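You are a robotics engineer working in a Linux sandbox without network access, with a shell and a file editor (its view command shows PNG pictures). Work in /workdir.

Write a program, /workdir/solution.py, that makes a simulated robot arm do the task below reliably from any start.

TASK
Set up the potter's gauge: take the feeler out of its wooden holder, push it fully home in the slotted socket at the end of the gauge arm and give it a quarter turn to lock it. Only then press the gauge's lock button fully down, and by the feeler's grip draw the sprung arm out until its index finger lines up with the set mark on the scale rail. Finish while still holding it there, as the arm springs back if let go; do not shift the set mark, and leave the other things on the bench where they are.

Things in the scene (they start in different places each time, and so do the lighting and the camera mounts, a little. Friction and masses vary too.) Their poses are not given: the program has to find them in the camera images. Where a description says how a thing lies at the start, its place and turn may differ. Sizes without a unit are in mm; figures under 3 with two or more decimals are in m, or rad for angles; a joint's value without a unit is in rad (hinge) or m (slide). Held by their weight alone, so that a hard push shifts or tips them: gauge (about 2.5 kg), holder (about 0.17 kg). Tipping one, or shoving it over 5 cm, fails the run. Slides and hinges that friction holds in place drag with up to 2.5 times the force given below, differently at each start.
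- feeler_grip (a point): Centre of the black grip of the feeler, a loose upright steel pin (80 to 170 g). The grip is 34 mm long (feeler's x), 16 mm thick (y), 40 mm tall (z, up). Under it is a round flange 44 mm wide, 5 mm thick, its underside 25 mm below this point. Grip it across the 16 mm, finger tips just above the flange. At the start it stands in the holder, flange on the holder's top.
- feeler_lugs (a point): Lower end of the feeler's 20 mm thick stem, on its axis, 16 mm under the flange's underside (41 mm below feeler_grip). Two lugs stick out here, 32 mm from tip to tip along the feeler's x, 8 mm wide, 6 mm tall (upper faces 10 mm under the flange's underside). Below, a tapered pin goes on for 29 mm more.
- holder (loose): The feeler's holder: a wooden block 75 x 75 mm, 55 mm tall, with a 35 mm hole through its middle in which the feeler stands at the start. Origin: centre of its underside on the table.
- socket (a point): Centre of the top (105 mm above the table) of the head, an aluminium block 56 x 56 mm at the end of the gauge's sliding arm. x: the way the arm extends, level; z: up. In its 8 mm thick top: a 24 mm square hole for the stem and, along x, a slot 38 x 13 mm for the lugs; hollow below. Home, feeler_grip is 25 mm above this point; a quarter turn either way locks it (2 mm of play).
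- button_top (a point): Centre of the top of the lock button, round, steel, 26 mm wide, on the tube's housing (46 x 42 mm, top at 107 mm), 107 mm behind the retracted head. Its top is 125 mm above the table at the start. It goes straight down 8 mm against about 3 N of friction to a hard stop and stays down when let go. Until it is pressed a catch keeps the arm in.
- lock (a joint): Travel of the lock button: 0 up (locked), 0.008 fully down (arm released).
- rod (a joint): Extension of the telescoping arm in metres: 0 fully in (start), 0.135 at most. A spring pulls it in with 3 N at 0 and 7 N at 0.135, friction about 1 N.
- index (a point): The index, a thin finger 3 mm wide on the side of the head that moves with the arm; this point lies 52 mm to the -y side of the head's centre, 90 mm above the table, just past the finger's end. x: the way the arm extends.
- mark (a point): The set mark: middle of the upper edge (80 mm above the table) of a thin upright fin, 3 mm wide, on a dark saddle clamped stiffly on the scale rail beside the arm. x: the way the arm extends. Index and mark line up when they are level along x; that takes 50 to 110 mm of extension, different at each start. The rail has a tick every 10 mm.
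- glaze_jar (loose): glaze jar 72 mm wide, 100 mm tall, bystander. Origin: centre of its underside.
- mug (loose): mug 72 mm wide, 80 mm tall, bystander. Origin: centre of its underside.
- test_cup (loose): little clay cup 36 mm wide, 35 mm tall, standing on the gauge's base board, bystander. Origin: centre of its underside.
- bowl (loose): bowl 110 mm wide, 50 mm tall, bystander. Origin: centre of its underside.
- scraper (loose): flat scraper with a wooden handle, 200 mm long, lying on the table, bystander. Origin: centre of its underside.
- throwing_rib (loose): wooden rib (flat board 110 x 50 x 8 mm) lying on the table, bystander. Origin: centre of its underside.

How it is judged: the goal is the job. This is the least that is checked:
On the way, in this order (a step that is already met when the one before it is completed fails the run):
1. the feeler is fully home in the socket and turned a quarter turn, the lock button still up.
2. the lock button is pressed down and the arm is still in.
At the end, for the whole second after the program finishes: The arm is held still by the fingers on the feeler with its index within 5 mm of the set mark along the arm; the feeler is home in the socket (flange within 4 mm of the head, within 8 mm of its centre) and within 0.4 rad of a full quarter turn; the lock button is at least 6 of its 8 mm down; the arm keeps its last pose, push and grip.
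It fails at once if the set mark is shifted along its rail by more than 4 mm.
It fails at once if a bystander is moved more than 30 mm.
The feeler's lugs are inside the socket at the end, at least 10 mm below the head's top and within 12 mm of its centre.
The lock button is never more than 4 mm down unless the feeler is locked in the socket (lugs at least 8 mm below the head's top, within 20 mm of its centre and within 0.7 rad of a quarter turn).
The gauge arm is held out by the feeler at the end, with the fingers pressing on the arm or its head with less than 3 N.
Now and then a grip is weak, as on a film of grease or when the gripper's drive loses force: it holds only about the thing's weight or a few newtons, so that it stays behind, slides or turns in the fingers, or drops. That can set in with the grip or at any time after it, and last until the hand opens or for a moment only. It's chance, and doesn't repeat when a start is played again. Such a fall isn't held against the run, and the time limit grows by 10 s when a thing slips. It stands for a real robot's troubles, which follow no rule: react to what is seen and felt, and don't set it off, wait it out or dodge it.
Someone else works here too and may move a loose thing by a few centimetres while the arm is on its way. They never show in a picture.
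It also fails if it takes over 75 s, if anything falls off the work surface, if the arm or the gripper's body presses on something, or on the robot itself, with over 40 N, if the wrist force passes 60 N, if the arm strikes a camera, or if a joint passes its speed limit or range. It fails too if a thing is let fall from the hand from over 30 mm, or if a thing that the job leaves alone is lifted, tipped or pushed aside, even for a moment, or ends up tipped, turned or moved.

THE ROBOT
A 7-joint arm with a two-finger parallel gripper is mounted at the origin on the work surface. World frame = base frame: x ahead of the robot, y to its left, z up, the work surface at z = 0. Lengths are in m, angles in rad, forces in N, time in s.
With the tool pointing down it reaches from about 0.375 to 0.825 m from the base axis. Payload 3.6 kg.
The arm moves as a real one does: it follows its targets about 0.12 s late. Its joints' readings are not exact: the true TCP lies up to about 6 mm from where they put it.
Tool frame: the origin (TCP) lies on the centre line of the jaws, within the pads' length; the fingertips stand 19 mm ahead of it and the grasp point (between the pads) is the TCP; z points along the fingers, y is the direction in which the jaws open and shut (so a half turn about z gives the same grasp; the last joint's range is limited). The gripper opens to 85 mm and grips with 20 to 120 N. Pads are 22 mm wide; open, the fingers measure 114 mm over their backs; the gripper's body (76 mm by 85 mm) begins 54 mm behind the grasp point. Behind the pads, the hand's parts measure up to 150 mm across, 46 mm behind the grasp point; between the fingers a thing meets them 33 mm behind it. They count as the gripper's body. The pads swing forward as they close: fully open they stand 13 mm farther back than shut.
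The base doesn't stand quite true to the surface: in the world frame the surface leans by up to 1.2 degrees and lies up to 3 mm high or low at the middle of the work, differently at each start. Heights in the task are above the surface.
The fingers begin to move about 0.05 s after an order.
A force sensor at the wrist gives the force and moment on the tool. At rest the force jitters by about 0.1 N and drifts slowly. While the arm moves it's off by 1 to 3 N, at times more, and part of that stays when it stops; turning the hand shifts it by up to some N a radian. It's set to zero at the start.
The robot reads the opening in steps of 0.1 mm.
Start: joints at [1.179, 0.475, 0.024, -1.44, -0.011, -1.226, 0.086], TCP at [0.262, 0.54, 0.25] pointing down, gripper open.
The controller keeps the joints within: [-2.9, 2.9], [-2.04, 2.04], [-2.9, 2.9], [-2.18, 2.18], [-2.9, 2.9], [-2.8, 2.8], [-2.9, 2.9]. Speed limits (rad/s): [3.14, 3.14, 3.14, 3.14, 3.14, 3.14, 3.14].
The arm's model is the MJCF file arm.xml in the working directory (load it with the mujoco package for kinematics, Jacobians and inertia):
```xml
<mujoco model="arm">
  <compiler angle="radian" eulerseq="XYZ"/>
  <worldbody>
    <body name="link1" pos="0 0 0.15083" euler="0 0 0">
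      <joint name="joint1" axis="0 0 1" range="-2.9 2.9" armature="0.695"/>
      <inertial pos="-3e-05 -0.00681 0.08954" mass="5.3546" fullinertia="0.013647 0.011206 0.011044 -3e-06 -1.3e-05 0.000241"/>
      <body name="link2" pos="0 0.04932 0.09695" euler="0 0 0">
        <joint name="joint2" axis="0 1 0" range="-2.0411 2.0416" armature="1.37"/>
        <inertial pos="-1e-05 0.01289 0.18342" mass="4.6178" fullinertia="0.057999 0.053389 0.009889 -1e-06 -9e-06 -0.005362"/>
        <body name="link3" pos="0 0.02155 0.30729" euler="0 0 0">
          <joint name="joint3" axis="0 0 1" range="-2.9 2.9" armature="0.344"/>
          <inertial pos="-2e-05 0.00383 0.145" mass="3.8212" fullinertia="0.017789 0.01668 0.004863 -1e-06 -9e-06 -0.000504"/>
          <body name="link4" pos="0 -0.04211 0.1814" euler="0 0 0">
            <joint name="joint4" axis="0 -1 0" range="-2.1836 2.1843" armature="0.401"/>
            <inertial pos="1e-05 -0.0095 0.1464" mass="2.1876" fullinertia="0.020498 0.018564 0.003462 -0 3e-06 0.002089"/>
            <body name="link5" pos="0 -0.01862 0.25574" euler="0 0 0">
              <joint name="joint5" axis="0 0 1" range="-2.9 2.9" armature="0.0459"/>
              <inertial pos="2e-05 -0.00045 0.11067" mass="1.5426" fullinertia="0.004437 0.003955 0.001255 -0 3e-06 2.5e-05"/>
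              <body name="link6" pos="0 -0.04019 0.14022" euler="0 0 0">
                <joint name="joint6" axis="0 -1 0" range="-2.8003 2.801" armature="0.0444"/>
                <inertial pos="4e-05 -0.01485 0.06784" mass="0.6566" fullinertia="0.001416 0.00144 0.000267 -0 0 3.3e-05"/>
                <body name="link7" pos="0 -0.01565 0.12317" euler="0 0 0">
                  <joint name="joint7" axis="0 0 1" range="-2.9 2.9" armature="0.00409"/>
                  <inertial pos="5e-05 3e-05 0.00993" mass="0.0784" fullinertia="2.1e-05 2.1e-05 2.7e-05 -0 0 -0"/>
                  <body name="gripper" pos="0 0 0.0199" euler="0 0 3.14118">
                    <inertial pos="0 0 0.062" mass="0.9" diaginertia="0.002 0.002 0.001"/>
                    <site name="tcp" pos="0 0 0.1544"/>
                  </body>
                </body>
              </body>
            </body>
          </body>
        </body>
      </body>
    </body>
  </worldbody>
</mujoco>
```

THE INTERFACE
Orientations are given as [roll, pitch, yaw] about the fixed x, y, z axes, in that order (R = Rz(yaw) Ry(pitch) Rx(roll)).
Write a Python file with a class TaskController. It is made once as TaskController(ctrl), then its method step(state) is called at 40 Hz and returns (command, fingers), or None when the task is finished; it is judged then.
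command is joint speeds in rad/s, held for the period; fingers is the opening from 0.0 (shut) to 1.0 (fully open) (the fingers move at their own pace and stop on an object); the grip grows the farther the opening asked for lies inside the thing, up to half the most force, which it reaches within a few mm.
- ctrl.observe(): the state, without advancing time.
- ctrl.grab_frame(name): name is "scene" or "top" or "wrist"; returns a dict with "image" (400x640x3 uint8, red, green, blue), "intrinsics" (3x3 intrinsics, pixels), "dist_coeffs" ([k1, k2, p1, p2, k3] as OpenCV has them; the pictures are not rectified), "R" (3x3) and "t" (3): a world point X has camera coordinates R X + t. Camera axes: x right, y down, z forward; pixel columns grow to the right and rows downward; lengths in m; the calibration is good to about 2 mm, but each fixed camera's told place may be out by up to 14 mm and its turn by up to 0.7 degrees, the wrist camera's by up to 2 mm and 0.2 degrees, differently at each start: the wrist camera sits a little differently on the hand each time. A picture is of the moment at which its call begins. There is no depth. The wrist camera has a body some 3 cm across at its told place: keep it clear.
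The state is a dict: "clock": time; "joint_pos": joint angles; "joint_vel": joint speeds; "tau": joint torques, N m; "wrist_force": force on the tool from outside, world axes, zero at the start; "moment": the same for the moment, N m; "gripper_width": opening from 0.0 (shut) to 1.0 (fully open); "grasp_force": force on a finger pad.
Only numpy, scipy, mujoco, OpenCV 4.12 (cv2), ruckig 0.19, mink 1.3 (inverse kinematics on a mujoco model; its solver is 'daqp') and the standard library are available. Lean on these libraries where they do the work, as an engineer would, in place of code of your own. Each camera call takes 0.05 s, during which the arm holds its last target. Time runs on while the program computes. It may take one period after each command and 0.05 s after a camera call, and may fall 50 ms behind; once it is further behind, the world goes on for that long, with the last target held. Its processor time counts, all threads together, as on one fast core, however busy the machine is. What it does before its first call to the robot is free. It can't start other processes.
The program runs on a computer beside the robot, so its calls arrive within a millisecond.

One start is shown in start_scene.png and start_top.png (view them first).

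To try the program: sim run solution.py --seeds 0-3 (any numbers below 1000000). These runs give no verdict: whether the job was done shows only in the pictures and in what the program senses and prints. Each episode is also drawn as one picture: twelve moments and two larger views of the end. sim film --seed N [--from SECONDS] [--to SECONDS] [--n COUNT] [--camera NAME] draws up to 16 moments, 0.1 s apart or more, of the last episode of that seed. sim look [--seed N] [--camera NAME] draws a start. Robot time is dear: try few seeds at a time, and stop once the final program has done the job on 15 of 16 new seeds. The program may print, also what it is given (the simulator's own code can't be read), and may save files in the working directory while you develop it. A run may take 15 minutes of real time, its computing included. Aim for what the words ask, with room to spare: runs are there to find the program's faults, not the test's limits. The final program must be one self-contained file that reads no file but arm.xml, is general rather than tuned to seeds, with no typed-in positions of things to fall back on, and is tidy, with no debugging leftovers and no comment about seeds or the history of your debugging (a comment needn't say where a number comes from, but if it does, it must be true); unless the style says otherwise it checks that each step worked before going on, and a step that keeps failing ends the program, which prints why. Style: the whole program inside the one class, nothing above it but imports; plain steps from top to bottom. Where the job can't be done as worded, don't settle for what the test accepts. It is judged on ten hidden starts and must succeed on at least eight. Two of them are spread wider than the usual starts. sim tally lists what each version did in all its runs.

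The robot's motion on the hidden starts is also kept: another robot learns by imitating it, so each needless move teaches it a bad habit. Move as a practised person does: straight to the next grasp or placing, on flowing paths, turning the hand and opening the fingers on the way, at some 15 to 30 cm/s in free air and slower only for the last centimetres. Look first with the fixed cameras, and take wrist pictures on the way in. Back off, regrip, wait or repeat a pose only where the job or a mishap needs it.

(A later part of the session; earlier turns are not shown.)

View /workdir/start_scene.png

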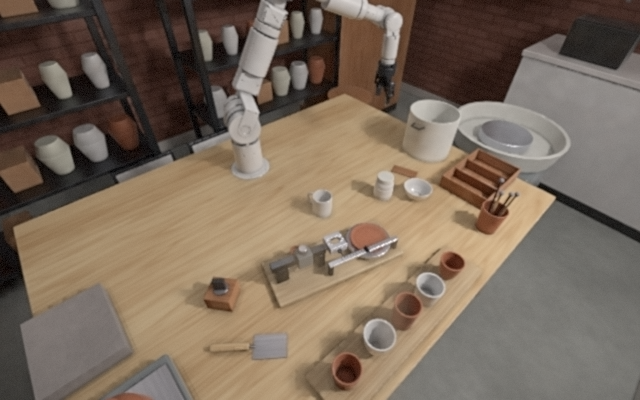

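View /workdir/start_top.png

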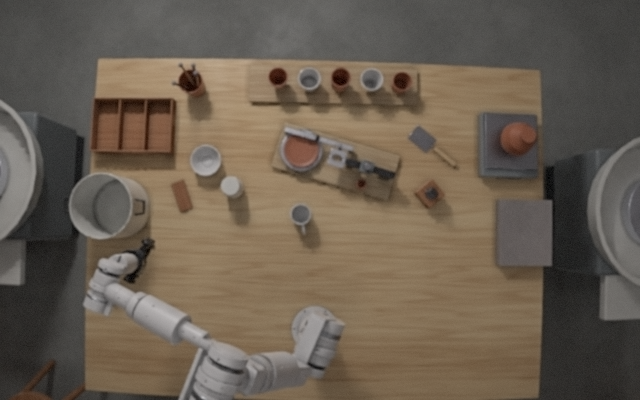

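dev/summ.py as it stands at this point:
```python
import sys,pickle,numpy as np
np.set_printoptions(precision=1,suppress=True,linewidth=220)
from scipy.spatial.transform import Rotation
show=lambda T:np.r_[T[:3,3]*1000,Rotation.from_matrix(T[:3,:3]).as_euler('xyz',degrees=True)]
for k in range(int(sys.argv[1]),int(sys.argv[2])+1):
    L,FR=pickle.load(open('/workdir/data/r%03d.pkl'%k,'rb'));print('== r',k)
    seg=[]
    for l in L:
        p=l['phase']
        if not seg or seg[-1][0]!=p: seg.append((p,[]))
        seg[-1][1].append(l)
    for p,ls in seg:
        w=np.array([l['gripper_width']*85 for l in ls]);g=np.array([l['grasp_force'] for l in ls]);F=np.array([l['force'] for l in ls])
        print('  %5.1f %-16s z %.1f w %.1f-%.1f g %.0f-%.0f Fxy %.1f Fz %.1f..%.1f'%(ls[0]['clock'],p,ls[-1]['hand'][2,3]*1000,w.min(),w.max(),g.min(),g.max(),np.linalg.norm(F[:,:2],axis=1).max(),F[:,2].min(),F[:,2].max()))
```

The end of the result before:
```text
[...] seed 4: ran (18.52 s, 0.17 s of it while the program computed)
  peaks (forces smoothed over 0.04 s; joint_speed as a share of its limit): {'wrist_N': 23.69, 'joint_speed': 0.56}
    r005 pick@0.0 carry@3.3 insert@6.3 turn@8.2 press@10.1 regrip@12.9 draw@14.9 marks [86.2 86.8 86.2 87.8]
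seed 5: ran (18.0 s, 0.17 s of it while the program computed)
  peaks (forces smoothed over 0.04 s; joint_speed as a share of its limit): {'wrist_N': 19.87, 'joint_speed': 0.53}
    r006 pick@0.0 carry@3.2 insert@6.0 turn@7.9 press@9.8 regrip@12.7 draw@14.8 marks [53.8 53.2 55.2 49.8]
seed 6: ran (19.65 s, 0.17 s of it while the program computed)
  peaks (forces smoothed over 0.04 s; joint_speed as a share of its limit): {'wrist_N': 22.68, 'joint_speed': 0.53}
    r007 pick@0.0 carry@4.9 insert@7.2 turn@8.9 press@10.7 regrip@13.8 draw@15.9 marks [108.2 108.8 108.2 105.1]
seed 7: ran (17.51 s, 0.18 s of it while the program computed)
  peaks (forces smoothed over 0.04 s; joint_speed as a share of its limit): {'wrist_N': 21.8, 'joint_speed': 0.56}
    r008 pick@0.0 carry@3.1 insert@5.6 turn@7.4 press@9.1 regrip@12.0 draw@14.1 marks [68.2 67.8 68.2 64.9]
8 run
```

```bash
cd /workdir; python dev/summ.py 1 8; for i in 1 3 4 5 6 7 8 2; do echo == $i; python dev/show.py $i | grep -e fit -e wrist | cut -c1-130; done; python dev/show.py 1 >/dev/null; cp /tmp/z.png /tmp/z1.png; python dev/show.py 6 >/dev/null
```

View /tmp/z1.png

View /tmp/z.png

```text
== r 1
    0.0 pick             z 83.8 w 55.0-85.0 g 0-0 Fxy 3.1 Fz -1.9..3.0
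    4.9 pick/close       z 84.1 w 15.2-55.0 g 0-60 Fxy 1.8 Fz 0.1..6.6
    5.3 carry            z 202.3 w 15.2-15.2 g 59-59 Fxy 2.9 Fz -4.1..2.2
    8.0 insert/touch     z 132.5 w 15.2-15.2 g 59-60 Fxy 1.9 Fz -1.5..2.9
    9.6 turn             z 135.9 w 15.2-15.2 g 58-61 Fxy 2.0 Fz -25.0..14.4
   11.4 press            z 173.1 w 0.0-40.0 g 0-59 Fxy 4.4 Fz -24.8..2.8
   12.9 press/touch      z 132.1 w 0.0-0.0 g 0-6 Fxy 7.3 Fz -1.2..11.8
   14.1 press            z 133.2 w 0.0-0.0 g 0-9 Fxy 9.5 Fz -2.7..17.1
   14.4 regrip           z 132.2 w 0.0-45.0 g 0-0 Fxy 3.3 Fz -3.4..0.7
   16.1 regrip/close     z 131.7 w 15.2-45.0 g 0-61 Fxy 0.6 Fz 0.2..3.7
   16.5 draw             z 133.0 w 15.2-15.2 g 59-62 Fxy 7.0 Fz -3.3..11.6
   18.6                  z 133.0 w 15.2-15.2 g 59-59 Fxy 5.8 Fz -2.3..-2.3
== r 2
    0.0 pick             z 81.0 w 55.0-85.0 g 0-0 Fxy 4.2 Fz -2.2..1.4
    5.3 pick/close       z 80.7 w 15.3-55.0 g 0-60 Fxy 0.7 Fz -0.7..3.9
    5.7 carry            z 212.4 w 15.3-15.3 g 59-60 Fxy 3.0 Fz -2.6..4.5
    8.4 insert/touch     z 134.6 w 15.3-15.3 g 59-60 Fxy 1.5 Fz -1.1..2.6
   10.2 turn             z 137.0 w 15.2-15.3 g 58-61 Fxy 5.7 Fz -21.1..14.2
   11.9 press            z 180.9 w 0.0-40.0 g 0-59 Fxy 2.7 Fz -21.6..1.8
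   13.4 press/touch      z 135.3 w -0.0--0.0 g 0-7 Fxy 6.7 Fz -1.2..12.2
   14.7 press            z 137.3 w 0.0-0.0 g 0-9 Fxy 8.8 Fz -2.4..18.2
   15.0 regrip           z 134.7 w 0.0-45.0 g 0-0 Fxy 4.1 Fz -1.8..1.1
   16.6 regrip/close     z 134.4 w 15.2-45.0 g 0-61 Fxy 0.5 Fz 0.0..4.2
   17.0 draw             z 135.5 w 15.2-15.2 g 59-61 Fxy 8.9 Fz -3.9..5.0
   19.4                  z 135.6 w 15.2-15.2 g 60-60 Fxy 6.9 Fz 0.5..0.5
== r 3
    0.0 pick             z 84.6 w 55.0-85.0 g 0-0 Fxy 2.2 Fz -2.5..2.0
    2.9 pick/close       z 84.5 w 15.3-55.0 g 0-60 Fxy 0.6 Fz -0.5..6.4
    3.4 carry            z 209.9 w 15.3-15.5 g 38-59 Fxy 3.6 Fz -3.5..5.9
    6.0 insert/touch     z 129.5 w 15.5-15.5 g 38-39 Fxy 2.0 Fz -0.5..4.5
    8.0 turn             z 131.2 w 15.5-15.5 g 38-39 Fxy 1.7 Fz -2.4..5.5
    9.8 press            z 176.0 w 0.0-40.0 g 0-38 Fxy 3.1 Fz -2.2..2.6
   11.2 press/touch      z 132.9 w -0.0--0.0 g 0-7 Fxy 7.0 Fz -1.4..12.3
   12.5 press            z 134.8 w 0.0-0.0 g 0-10 Fxy 8.2 Fz -1.8..18.6
   12.8 regrip           z 130.1 w 0.0-45.0 g 0-0 Fxy 4.2 Fz -1.8..0.3
   14.5 regrip/close     z 129.8 w 15.3-45.0 g 0-61 Fxy 0.7 Fz 0.2..4.0
   14.9 draw             z 131.2 w 15.3-15.3 g 60-61 Fxy 6.8 Fz -1.8..4.6
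   17.1                  z 131.2 w 15.3-15.3 g 60-60 Fxy 6.2 Fz -0.2..-0.2
== r 4
    0.0 pick             z 79.6 w 55.0-85.0 g 0-0 Fxy 2.8 Fz -2.5..1.7
    5.1 pick/close       z 79.0 w 15.3-55.0 g 0-59 Fxy 0.6 Fz -0.9..2.4
    5.5 carry            z 214.3 w 0.0-15.9 g 0-59 Fxy 3.3 Fz -2.5..2.8
    7.9 insert/touch     z 124.2 w 0.0-0.0 g 0-0 Fxy 1.3 Fz -1.2..0.1
   10.4 turn             z 123.3 w 0.0-0.0 g 0-0 Fxy 1.3 Fz -1.5..0.1
   12.1 press            z 177.4 w 0.0-40.0 g 0-0 Fxy 3.2 Fz -2.4..0.7
   13.7 press/touch      z 134.7 w -0.0--0.0 g 0-6 Fxy 7.8 Fz 0.2..12.4
   15.0 press            z 135.8 w 0.0-0.0 g 0-9 Fxy 8.4 Fz -0.6..18.6
   15.3 regrip           z 123.8 w 0.0-45.0 g 0-0 Fxy 4.1 Fz -1.6..1.9
   17.0 regrip/close     z 123.5 w 0.0-45.0 g 0-2 Fxy 3.4 Fz 0.2..3.2
   17.4 draw             z 124.9 w 0.0-0.0 g 0-3 Fxy 7.4 Fz -0.5..2.8
   19.3                  z 124.7 w 0.0-0.0 g 0-0 Fxy 0.5 Fz 0.3..0.3
== r 5
    0.0 pick             z 80.3 w 55.0-85.0 g 0-0 Fxy 3.5 Fz -2.4..2.2
    2.8 pick/close       z 80.1 w 15.3-55.0 g 0-60 Fxy 2.1 Fz -0.4..5.2
    3.3 carry            z 209.6 w 15.3-15.3 g 59-60 Fxy 3.8 Fz -3.9..5.2
    6.3 insert/touch     z 130.6 w 15.3-15.3 g 59-60 Fxy 1.1 Fz -0.4..3.1
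    8.2 turn             z 132.9 w 15.3-15.3 g 58-60 Fxy 6.3 Fz -22.2..12.3
   10.1 press            z 179.9 w 0.0-40.0 g 0-59 Fxy 2.1 Fz -22.5..2.7
   11.5 press/touch      z 136.7 w -0.0--0.0 g 0-7 Fxy 8.9 Fz -0.5..12.8
   12.6 press            z 137.7 w 0.0-0.0 g 0-9 Fxy 12.0 Fz -1.0..18.5
   12.9 regrip           z 131.6 w 0.0-45.0 g 0-0 Fxy 4.5 Fz -1.6..1.4
   14.5 regrip/close     z 131.4 w 15.3-45.0 g 0-61 Fxy 8.0 Fz 0.0..8.8
   14.9 draw             z 131.8 w 15.3-15.3 g 59-61 Fxy 7.9 Fz -3.3..9.9
   17.2                  z 131.8 w 15.3-15.3 g 59-59 Fxy 6.8 Fz -2.5..-2.5
== r 6
    0.0 pick             z 84.9 w 55.0-85.0 g 0-0 Fxy 2.6 Fz -1.5..2.3
    2.7 pick/close       z 84.5 w 15.3-55.0 g 0-60 Fxy 0.9 Fz -0.2..7.1
    3.2 carry            z 209.2 w 15.3-15.3 g 59-60 Fxy 4.2 Fz -3.7..6.8
    6.0 insert/touch     z 128.2 w 15.3-15.3 g 59-60 Fxy 2.3 Fz -1.4..2.1
    7.9 turn             z 130.3 w 15.3-15.3 g 58-61 Fxy 9.7 Fz -16.0..14.5
    9.8 press            z 174.4 w 0.0-40.0 g 0-60 Fxy 5.9 Fz -11.3..1.7
   11.2 press/touch      z 131.3 w 0.0-0.0 g 0-6 Fxy 6.8 Fz -1.5..12.1
   12.4 press            z 133.4 w 0.0-0.0 g 0-9 Fxy 7.9 Fz -2.3..18.6
   12.7 regrip           z 127.5 w 0.0-45.0 g 0-0 Fxy 3.6 Fz -2.7..0.6
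   14.4 regrip/close     z 127.2 w 15.3-45.0 g 0-60 Fxy 0.5 Fz 0.2..6.4
   14.8 draw             z 128.2 w 15.3-15.3 g 59-60 Fxy 10.4 Fz -1.9..6.1
   16.7                  z 128.2 w 15.3-15.3 g 60-60 Fxy 9.2 Fz 4.2..4.2
== r 7
    0.0 pick             z 87.0 w 55.0-85.0 g 0-0 Fxy 3.2 Fz -1.7..2.9
    4.5 pick/close       z 86.7 w 15.2-55.0 g 0-60 Fxy 1.0 Fz -0.2..5.9
    4.9 carry            z 213.4 w 15.2-15.2 g 59-60 Fxy 2.5 Fz -3.5..6.2
    7.2 insert/touch     z 133.7 w 15.2-15.2 g 59-59 Fxy 0.9 Fz -1.0..4.6
    8.9 turn             z 135.8 w 15.2-15.2 g 58-61 Fxy 4.2 Fz -20.8..14.0
   10.7 press            z 176.8 w 0.0-40.0 g 0-59 Fxy 3.4 Fz -22.2..2.1
   12.2 press/touch      z 134.6 w -0.0--0.0 g 0-6 Fxy 6.7 Fz -0.7..10.3
   13.5 press            z 136.7 w -0.0--0.0 g 0-9 Fxy 8.7 Fz -2.1..18.3
   13.8 regrip           z 135.1 w 0.0-45.0 g 0-0 Fxy 4.2 Fz -1.7..0.9
   15.5 regrip/close     z 134.7 w 15.2-45.0 g 0-60 Fxy 0.8 Fz 0.2..6.1
   15.9 draw             z 137.0 w 15.2-15.2 g 58-60 Fxy 9.8 Fz -6.8..11.2
   18.4                  z 137.0 w 15.2-15.2 g 59-59 Fxy 7.0 Fz -2.8..-2.8
== r 8
    0.0 pick             z 90.6 w 55.0-85.0 g 0-0 Fxy 3.0 Fz -1.5..1.5
    2.6 pick/close       z 90.2 w 15.3-55.0 g 0-60 Fxy 1.4 Fz -0.1..4.6
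    3.1 carry            z 216.7 w 15.3-15.3 g 59-59 Fxy 4.2 Fz -2.6..4.0
    5.6 insert/touch     z 136.8 w 15.3-15.3 g 59-60 Fxy 1.0 Fz -1.4..4.9
    7.4 turn             z 139.0 w 15.2-15.3 g 58-61 Fxy 3.2 Fz -18.3..13.6
    9.1 press            z 180.4 w 0.0-40.0 g 0-59 Fxy 2.7 Fz -22.3..2.0
   10.5 press/touch      z 137.1 w -0.0--0.0 g 0-6 Fxy 5.5 Fz -1.3..11.0
   11.7 press            z 138.4 w 0.0-0.0 g 0-9 Fxy 6.3 Fz -2.6..17.8
   12.0 regrip           z 138.4 w 0.0-45.0 g 0-0 Fxy 3.9 Fz -2.9..0.6
   13.7 regrip/close     z 138.0 w 15.2-45.0 g 0-60 Fxy 0.4 Fz 0.2..4.4
   14.1 draw             z 139.5 w 15.2-15.2 g 59-60 Fxy 7.9 Fz -2.4..4.7
   16.2                  z 139.5 w 15.2-15.2 g 60-60 Fxy 7.1 Fz 0.2..0.2
== 1
3.27 wrist [ 482.5 -157.2  183.7 -180.     0.1  -53.4]
      fit 2 0.44 [ 518.5 -306.9   71.3   -0.1    0.1   27.9] in hand [ 141.8  -60.4 -112.3   -0.1    0.1   81.3]
3.72 wrist [ 497.9 -262.1  166.5  179.9    0.   -58.1]
      fit 2 0.67 [ 519.8 -310.3   79.9    0.    -0.4  148.1] in hand [  52.6   -6.8  -86.5   -0.    -0.3 -153.8]
7.37 wrist [ 582.8  -31.7  230.6 -179.9   -0.2  -69.7]
      fit 2 0.69 [582.6 -30.5 222.3   0.2  -2.4 -69.9] in hand [-1.2  0.2 -8.3  0.1 -2.2 -0.1]
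      fit 9 0.86 [606.  -14.6  98.1   1.4  -1.  104.8] in hand 
8.02 wrist [605.1 -12.6 200.6 178.9   0.4 -75.3]
      fit 2 0.63 [605.2 -12.4 194.5  -1.   -1.3 -75.4] in hand [-0.1  0.3 -6.   0.1 -1.7 -0.1]
      fit 9 0.79 [605.6 -14.7  98.4   1.2  -0.3 104.7] in hand 
12.24 wrist [ 610.3  -18.7  185.5 -179.8    0.9   15.1]
      fit 9 0.73 [605.2 -15.6  98.9   0.9  -0.  105.2] in hand 
      fit 2 0.71 [608.9 -12.7 127.4   0.6   0.9  13.8] in hand [  1.1   5.9 -58.1   0.4   0.   -1.3]
15.02 wrist [ 623.   -66.2  189.6 -180.     0.7   15. ]
      fit 9 0.72 [605.2 -15.5  98.3   0.8  -0.1 105.3] in hand 
17.57 wrist [ 588.4   53.2  132.5 -179.8    1.2   14.8]
      fit 6 0.82 [605.5 -14.8  99.2   0.9  -0.3 105.2] in hand 
      fit 2 0.41 [585.   59.2  99.7   0.9  -0.3 105.2] in hand [ -1.    6.6 -32.8  -0.3  -0.1  90.4]
== 3
1.28 wrist [427.1 440.6 204.6 179.9   0.2  16.3]
      fit 2 0.83 [528.8 365.4  81.7  -0.1   0.3 148.9] in hand [  77.  -100.6 -122.7   -0.3    0.4  132.6]
1.88 wrist [ 522.1  379.6  162.2 -179.7   -0.1  -24.4]
      fit 2 0.97 [526.9 366.8  80.4  -0.3   1.2 149.2] in hand [  9.5 -10.1 -81.8  -0.    1.1 173.6]
5.48 wrist [ 593.3   62.3  230.6 -180.    -0.   -95.3]
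      fit 2 0.61 [592.3  62.3 228.2  -0.   -1.1 -95.4] in hand [ 0.1 -0.9 -2.4 -0.  -1.  -0.1]
      fit 9 0.89 [593.1  11.7 100.8   0.4  -1.   75. ] in hand 
6.03 wrist [ 592.8    9.1  208.   179.4    0.9 -104.9]
      fit 2 0.51 [ 591.8    9.5  205.3   -0.6   -0.  -105. ] in hand [-0.1 -1.1 -2.8 -0.  -0.9 -0.1]
      fit 9 0.90 [593.3  12.7 100.3   0.4  -1.   75.1] in hand 
10.56 wrist [ 594.3    5.4  183.7 -178.9    0.1  -14.8]
      fit 9 0.73 [593.   11.8 100.2  -0.4  -0.7  75.4] in hand 
      fit 2 0.83 [595.1   9.5 129.4   0.9  -0.4 -14.9] in hand [ -0.1   3.  -54.3  -0.3  -0.5  -0.1]
13.36 wrist [ 581.3  -38.3  189.4 -179.1   -0.5  -14.3]
      fit 9 0.74 [593.   13.6  99.3  -0.7  -0.8  75.4] in hand 
16.08 wrist [ 616.6   96.4  131.3 -179.     0.4  -14.7]
      fit 6 0.74 [592.1  11.2 100.9  -0.7  -0.8  75.4] in hand 
      fit 2 0.91 [613.1  91.2  99.7  -0.7  -0.8  75.4] in hand [ -1.8  -6.5 -31.5  -1.1   0.2  90.1]
== 4
3.36 wrist [ 494.2 -184.7  183.8 -179.9    0.   -23.8]
      fit 2 0.94 [ 519.6 -304.1   75.    -0.1   -0.9    2.8] in hand [  71.4  -99.1 -108.7   -0.1   -0.9   26.6]
4.01 wrist [ 509.6 -294.3  147.1 -180.     0.1  -11.7]
      fit 2 0.93 [ 519.6 -303.7   75.3    0.7   -2.6    1.3] in hand [ 11.8  -7.3 -71.7   0.7  -2.7  13. ]
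7.43 wrist [ 636.1 -101.2  229.3 -180.     0.   -76.9]
      fit 2 0.32 [636.4 -99.4 218.6   0.   -1.2 -76.9] in hand [ -1.6   0.7 -10.7   0.   -1.2   0. ]
      fit 9 0.81 [658.3 -58.3 103.1  -0.9  -0.7  92.3] in hand 
7.93 wrist [ 659.6  -60.   212.2 -179.1    0.6  -87.5]
      fit 2 0.39 [659.5 -62.3 211.    0.9   1.2 -87.4] in hand [ 2.3 -0.3 -1.1  0.   0.7  0. ]
      fit 9 0.85 [658.6 -58.  102.6  -0.8  -0.3  92. ] in hand 
12.98 wrist [ 659.5  -64.5  183.1 -179.7   -1.     1.9]
      fit 9 0.83 [660.  -56.9 102.7  -1.1  -0.3  92.3] in hand 
      fit 2 0.33 [649.4 -55.1 107.6   0.2  -1.1  11. ] in hand [-11.1   9.4 -75.4   0.1  -0.1   9. ]
15.91 wrist [ 662.7 -108.2  182.  -179.6   -1.2    2.4]
      fit 9 0.80 [660.  -56.4 102.7  -1.1  -0.2  92.3] in hand 
18.31 wrist [ 656.4    4.   124.9 -179.5   -0.9    2.4]
      fit 6 0.69 [659.3 -58.2 103.1  -1.4  -0.4  92.4] in hand 
      fit 2 0.42 [656.5  -1.8 103.5  -1.4  -0.4  92.4] in hand [ -0.5  -6.1 -21.4  -0.5   0.1  90.1]
== 5
1.17 wrist [ 403.9  466.4  212.3 -180.     0.1   19.7]
      fit 2 0.85 [531.6 401.2  73.3  -0.   -0.3  -7. ] in hand [  98.5 -104.5 -138.8   -0.    -0.4  -26.7]
1.67 wrist [ 511.2  417.8  176.4 -179.8   -0.1   -6.3]
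      fit 2 0.96 [530.9 401.4  76.   -0.2   1.   -6.5] in hand [  21.3  -14.4 -100.4   -0.4    1.1   -0.2]
5.74 wrist [608.3   5.4 230.7 179.9  -0.1  67.1]
      fit 2 0.61 [608.4   4.6 231.4  -0.2   1.6  67. ] in hand [-0.7 -0.5  0.6 -0.1  1.7 -0.1]
      fit 9 0.90 [627.7 -41.2  99.9   0.6   0.3  75.1] in hand 
6.29 wrist [ 630.5  -42.9  208.1 -179.6    0.    74.8]
      fit 2 0.52 [630.5 -44.  207.3   0.4   1.7  74.8] in hand [-1.1 -0.3 -0.7 -0.1  1.7 -0.1]
      fit 9 0.91 [626.9 -40.9  98.5   0.4   0.6  75.2] in hand 
10.89 wrist [628.  -43.8 183.8 179.5   0.1 -14.4]
      fit 9 0.77 [626.3 -35.3 100.7   0.4   0.4  74.6] in hand 
      fit 2 0.87 [626.6 -37.4 129.9  -0.4   0.4 -13.4] in hand [ -2.8   6.4 -53.9   0.2   0.3   1. ]
13.47 wrist [613.5 -93.4 190.6 179.5  -0.  -15.2]
      fit 9 0.79 [626.5 -34.8 100.1   0.5   0.5  74.6] in hand 
16.19 wrist [652.5  42.1 131.7 179.4   0.2 -14.7]
      fit 6 0.80 [626.2 -36.1 101.6   0.5   0.4  74.7] in hand 
      fit 2 0.41 [649.5  48.5 100.6   0.5   0.4  74.7] in hand [ -4.4   5.7 -31.    0.3  -0.2  89.3]
== 6
1.18 wrist [ 369.6  435.8  208.8 -179.9    0.1   13.5]
      fit 2 0.91 [466.5 340.2  79.   -0.2   0.6 142.9] in hand [  72.2 -115.8 -129.5   -0.3    0.8  129.4]
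1.75 wrist [ 449.9  357.4  167.1 -179.8    0.1  -30.4]
      fit 2 0.92 [465.1 339.4  80.3  -0.8  -0.1 143.5] in hand [ 22.3  -8.  -86.7  -0.6  -0.1 173.9]
5.40 wrist [ 551.    18.3  230.1 -180.    -0.1  -91.8]
      fit 2 0.63 [550.3  19.7 225.2  -0.1  -1.2 -91.9] in hand [-1.4 -0.8 -5.  -0.1 -1.1 -0.1]
      fit 9 0.88 [562.7 -24.   98.4   0.6  -0.9  81.8] in hand 
5.97 wrist [565.4 -28.6 207.3 179.6   0.8 -98.3]
      fit 2 0.62 [564.8 -27.1 205.8  -1.8   2.9 -98.4] in hand [-1.3 -0.7 -1.5 -1.4  2.1 -0.1]
      fit 9 0.87 [562.4 -23.4  98.4   0.5  -1.2  81.8] in hand 
10.55 wrist [ 564.8  -29.4  180.4 -178.7    0.3   -8. ]
      fit 9 0.72 [561.4 -23.6  98.3  -0.2  -0.8  82.1] in hand 
      fit 2 0.77 [563.2 -25.4 124.1   1.7   2.1  -7. ] in hand [ -1.9   2.5 -56.4   0.4   1.8   0.9]
13.30 wrist [ 558.3  -68.6  184.6 -179.    -0.1   -7.4]
      fit 9 0.74 [561.4 -23.   97.8  -0.3  -0.8  82.1] in hand 
15.68 wrist [ 571.4   30.3  128.3 -178.8    0.6   -7.9]
      fit 6 0.81 [560.8 -24.9  98.6  -0.3  -1.   82.1] in hand 
      fit 2 0.82 [568.2  24.3 100.1  -0.3  -1.   82.1] in hand [ -2.1  -6.9 -28.1  -0.9   0.2  90.1]
== 7
3.02 wrist [ 375.8 -108.1  184.3 -180.    -0.1    5.4]
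      fit 2 0.84 [ 364.9 -233.5   81.8    0.     1.7   -0. ] in hand [ -22.8 -123.8 -102.4    0.     1.8   -5.4]
3.45 wrist [ 368.1 -209.8  169.3  179.9   -0.1    1.6]
      fit 2 0.95 [ 365.4 -233.    82.8    0.1    1.9    0.8] in hand [ -3.4 -23.  -86.5   0.2   2.   -0.8]
6.67 wrist [ 561.7 -163.6  229.1  179.9   -0.1   71.7]
      fit 2 0.63 [ 563.3 -163.1  229.7   -0.     1.    71.7] in hand [ 1.  -1.4  0.6  0.1  1.1  0. ]
      fit 9 0.94 [ 597.8 -145.2  101.6    1.1    0.7   85.1] in hand 
7.20 wrist [ 602.7 -146.   212.  -179.4    0.3   85.6]
      fit 2 0.70 [ 603.6 -147.   207.5    0.8    2.8   85.7] in hand [-0.8 -1.1 -4.5  0.1  2.5  0. ]
      fit 9 0.89 [ 597.2 -145.   100.5    0.8    0.5   85.3] in hand 
11.50 wrist [ 598.6 -150.1  188.7  179.5    0.6   -4.6]
      fit 9 0.72 [ 596.1 -146.2  102.4    0.7   -0.1   85.1] in hand 
      fit 2 0.81 [ 597.2 -147.5  130.8    0.3    0.6   -4.7] in hand [ -1.    3.1 -57.8   0.9  -0.   -0.2]
14.43 wrist [ 596.2 -194.4  192.7  179.7    0.4   -4.7]
      fit 9 0.74 [ 596.6 -145.8  102.3    0.8   -0.2   85. ] in hand 
17.32 wrist [607.2 -36.3 136.2 179.4   0.8  -4.7]
      fit 6 0.76 [ 595.1 -147.8  102.3    0.4   -0.5   85.3] in hand 
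      fit 2 0.88 [604.5 -43.1 103.4   0.4  -0.5  85.3] in hand [ -1.7  -6.7 -32.9  -0.4  -1.1  90. ]
== 8
1.01 wrist [ 363.1  481.1  219.3 -180.     0.1   47.9]
      fit 2 0.88 [480.5 413.4  77.6   2.5  -3.1  33. ] in hand [  28.8 -132.6 -141.6    2.5   -3.2  -14.9]
1.48 wrist [ 461.6  427.4  185.7 -179.9    0.1   35.4]
      fit 2 0.95 [479.1 417.   86.    0.   -0.   33. ] in hand [  8.4 -18.7 -99.7  -0.   -0.1  -2.4]
5.08 wrist [605.6 157.8 230.7 179.9  -0.1  73.9]
      fit 2 0.60 [605.5 157.9 228.5  -0.1   0.6  74. ] in hand [ 0.   0.1 -2.1  0.1  0.7  0.1]
      fit 9 0.83 [618.8 121.3 105.9  -0.2  -0.6  80. ] in hand 
5.56 wrist [621.7 122.9 214.6 179.6  -0.7  80. ]
      fit 2 0.61 [621.9 123.3 213.5  -0.3   0.1  80.1] in hand [ 0.4 -0.1 -1.   0.1  0.8  0.1]
      fit 9 0.89 [618.  121.2 104.   -0.7  -0.8  80.2] in hand 
9.88 wrist [ 617.8  113.7  192.2 -179.1   -1.    -9.8]
      fit 9 0.72 [618.6 119.8 105.4  -0.5  -0.9  79.9] in hand 
      fit 2 0.84 [618.7 117.7 134.9   1.1  -0.6  -9.9] in hand [ -0.9   3.2 -57.4   0.2   0.5  -0.2]
12.61 wrist [ 609.2   70.   198.1 -178.9   -1.2   -9.6]
      fit 9 0.75 [618.5 120.1 104.9  -0.5  -0.9  79.9] in hand 
15.18 wrist [ 630.9  187.7  139.5 -179.2   -1.    -9.9]
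      fit 6 0.75 [617.9 118.8 106.3  -0.8  -1.   80. ] in hand 
      fit 2 0.94 [629.8 182.6 106.6  -0.8  -1.   80. ] in hand [ -0.7  -5.7 -32.9   0.1  -0.2  89.9]
== 2
3.66 wrist [ 476.7 -271.2  183.8 -179.9    0.   -10.3]
      fit 2 0.96 [ 491.7 -406.4   76.6   -0.    -0.2  148.2] in hand [  39.1 -130.4 -107.1    0.    -0.2  158.5]
4.23 wrist [ 483.6 -387.6  154.2  180.     0.1  -24.8]
      fit 2 0.98 [ 491.9 -406.7   76.9   -0.5   -1.1  147.9] in hand [ 15.7 -13.8 -77.4  -0.5  -1.1 172.7]
7.86 wrist [567.8 -97.7 229.1 180.    0.  -99.4]
      fit 2 0.60 [ 566.4 -101.1  229.1    0.    -0.4  -99.3] in hand [ 3.6 -0.8 -0.   0.  -0.4  0.1]
      fit 9 0.88 [577.2 -62.2 103.    0.2  -0.4  72.7] in hand 
8.38 wrist [ 577.6  -60.1  210.3  179.9    0.4 -107.2]
      fit 2 0.61 [ 575.7  -62.6  211.5   -0.1    2.8 -107.2] in hand [ 3.  -1.1  1.3  0.   2.4  0.1]
      fit 9 0.89 [577.2 -62.1 103.7   0.3  -0.7  72.7] in hand 
12.73 wrist [ 576.3  -69.5  188.  -179.3    0.1  -17.2]
      fit 9 0.76 [577.  -64.5 103.   -0.1  -0.6  73.1] in hand 
      fit 2 0.79 [577.9 -66.4 132.9   0.8   0.1 -18.5] in hand [  0.7   2.7 -55.1   0.1  -0.1  -1.3]
15.53 wrist [ 562.8 -113.9  192.5 -179.3   -0.2  -16.8]
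      fit 9 0.82 [577.1 -64.1 103.2  -0.   -0.6  73.1] in hand 
18.41 wrist [ 605.6   32.2  135.9 -179.4    0.5  -17.3]
      fit 6 0.76 [576.3 -63.6 103.3   0.2  -0.8  73.4] in hand 
      fit 2 0.81 [602.8  26.1 104.4   0.2  -0.8  73.4] in hand [ -0.6  -7.  -31.4  -0.3  -0.2  90.7]
```

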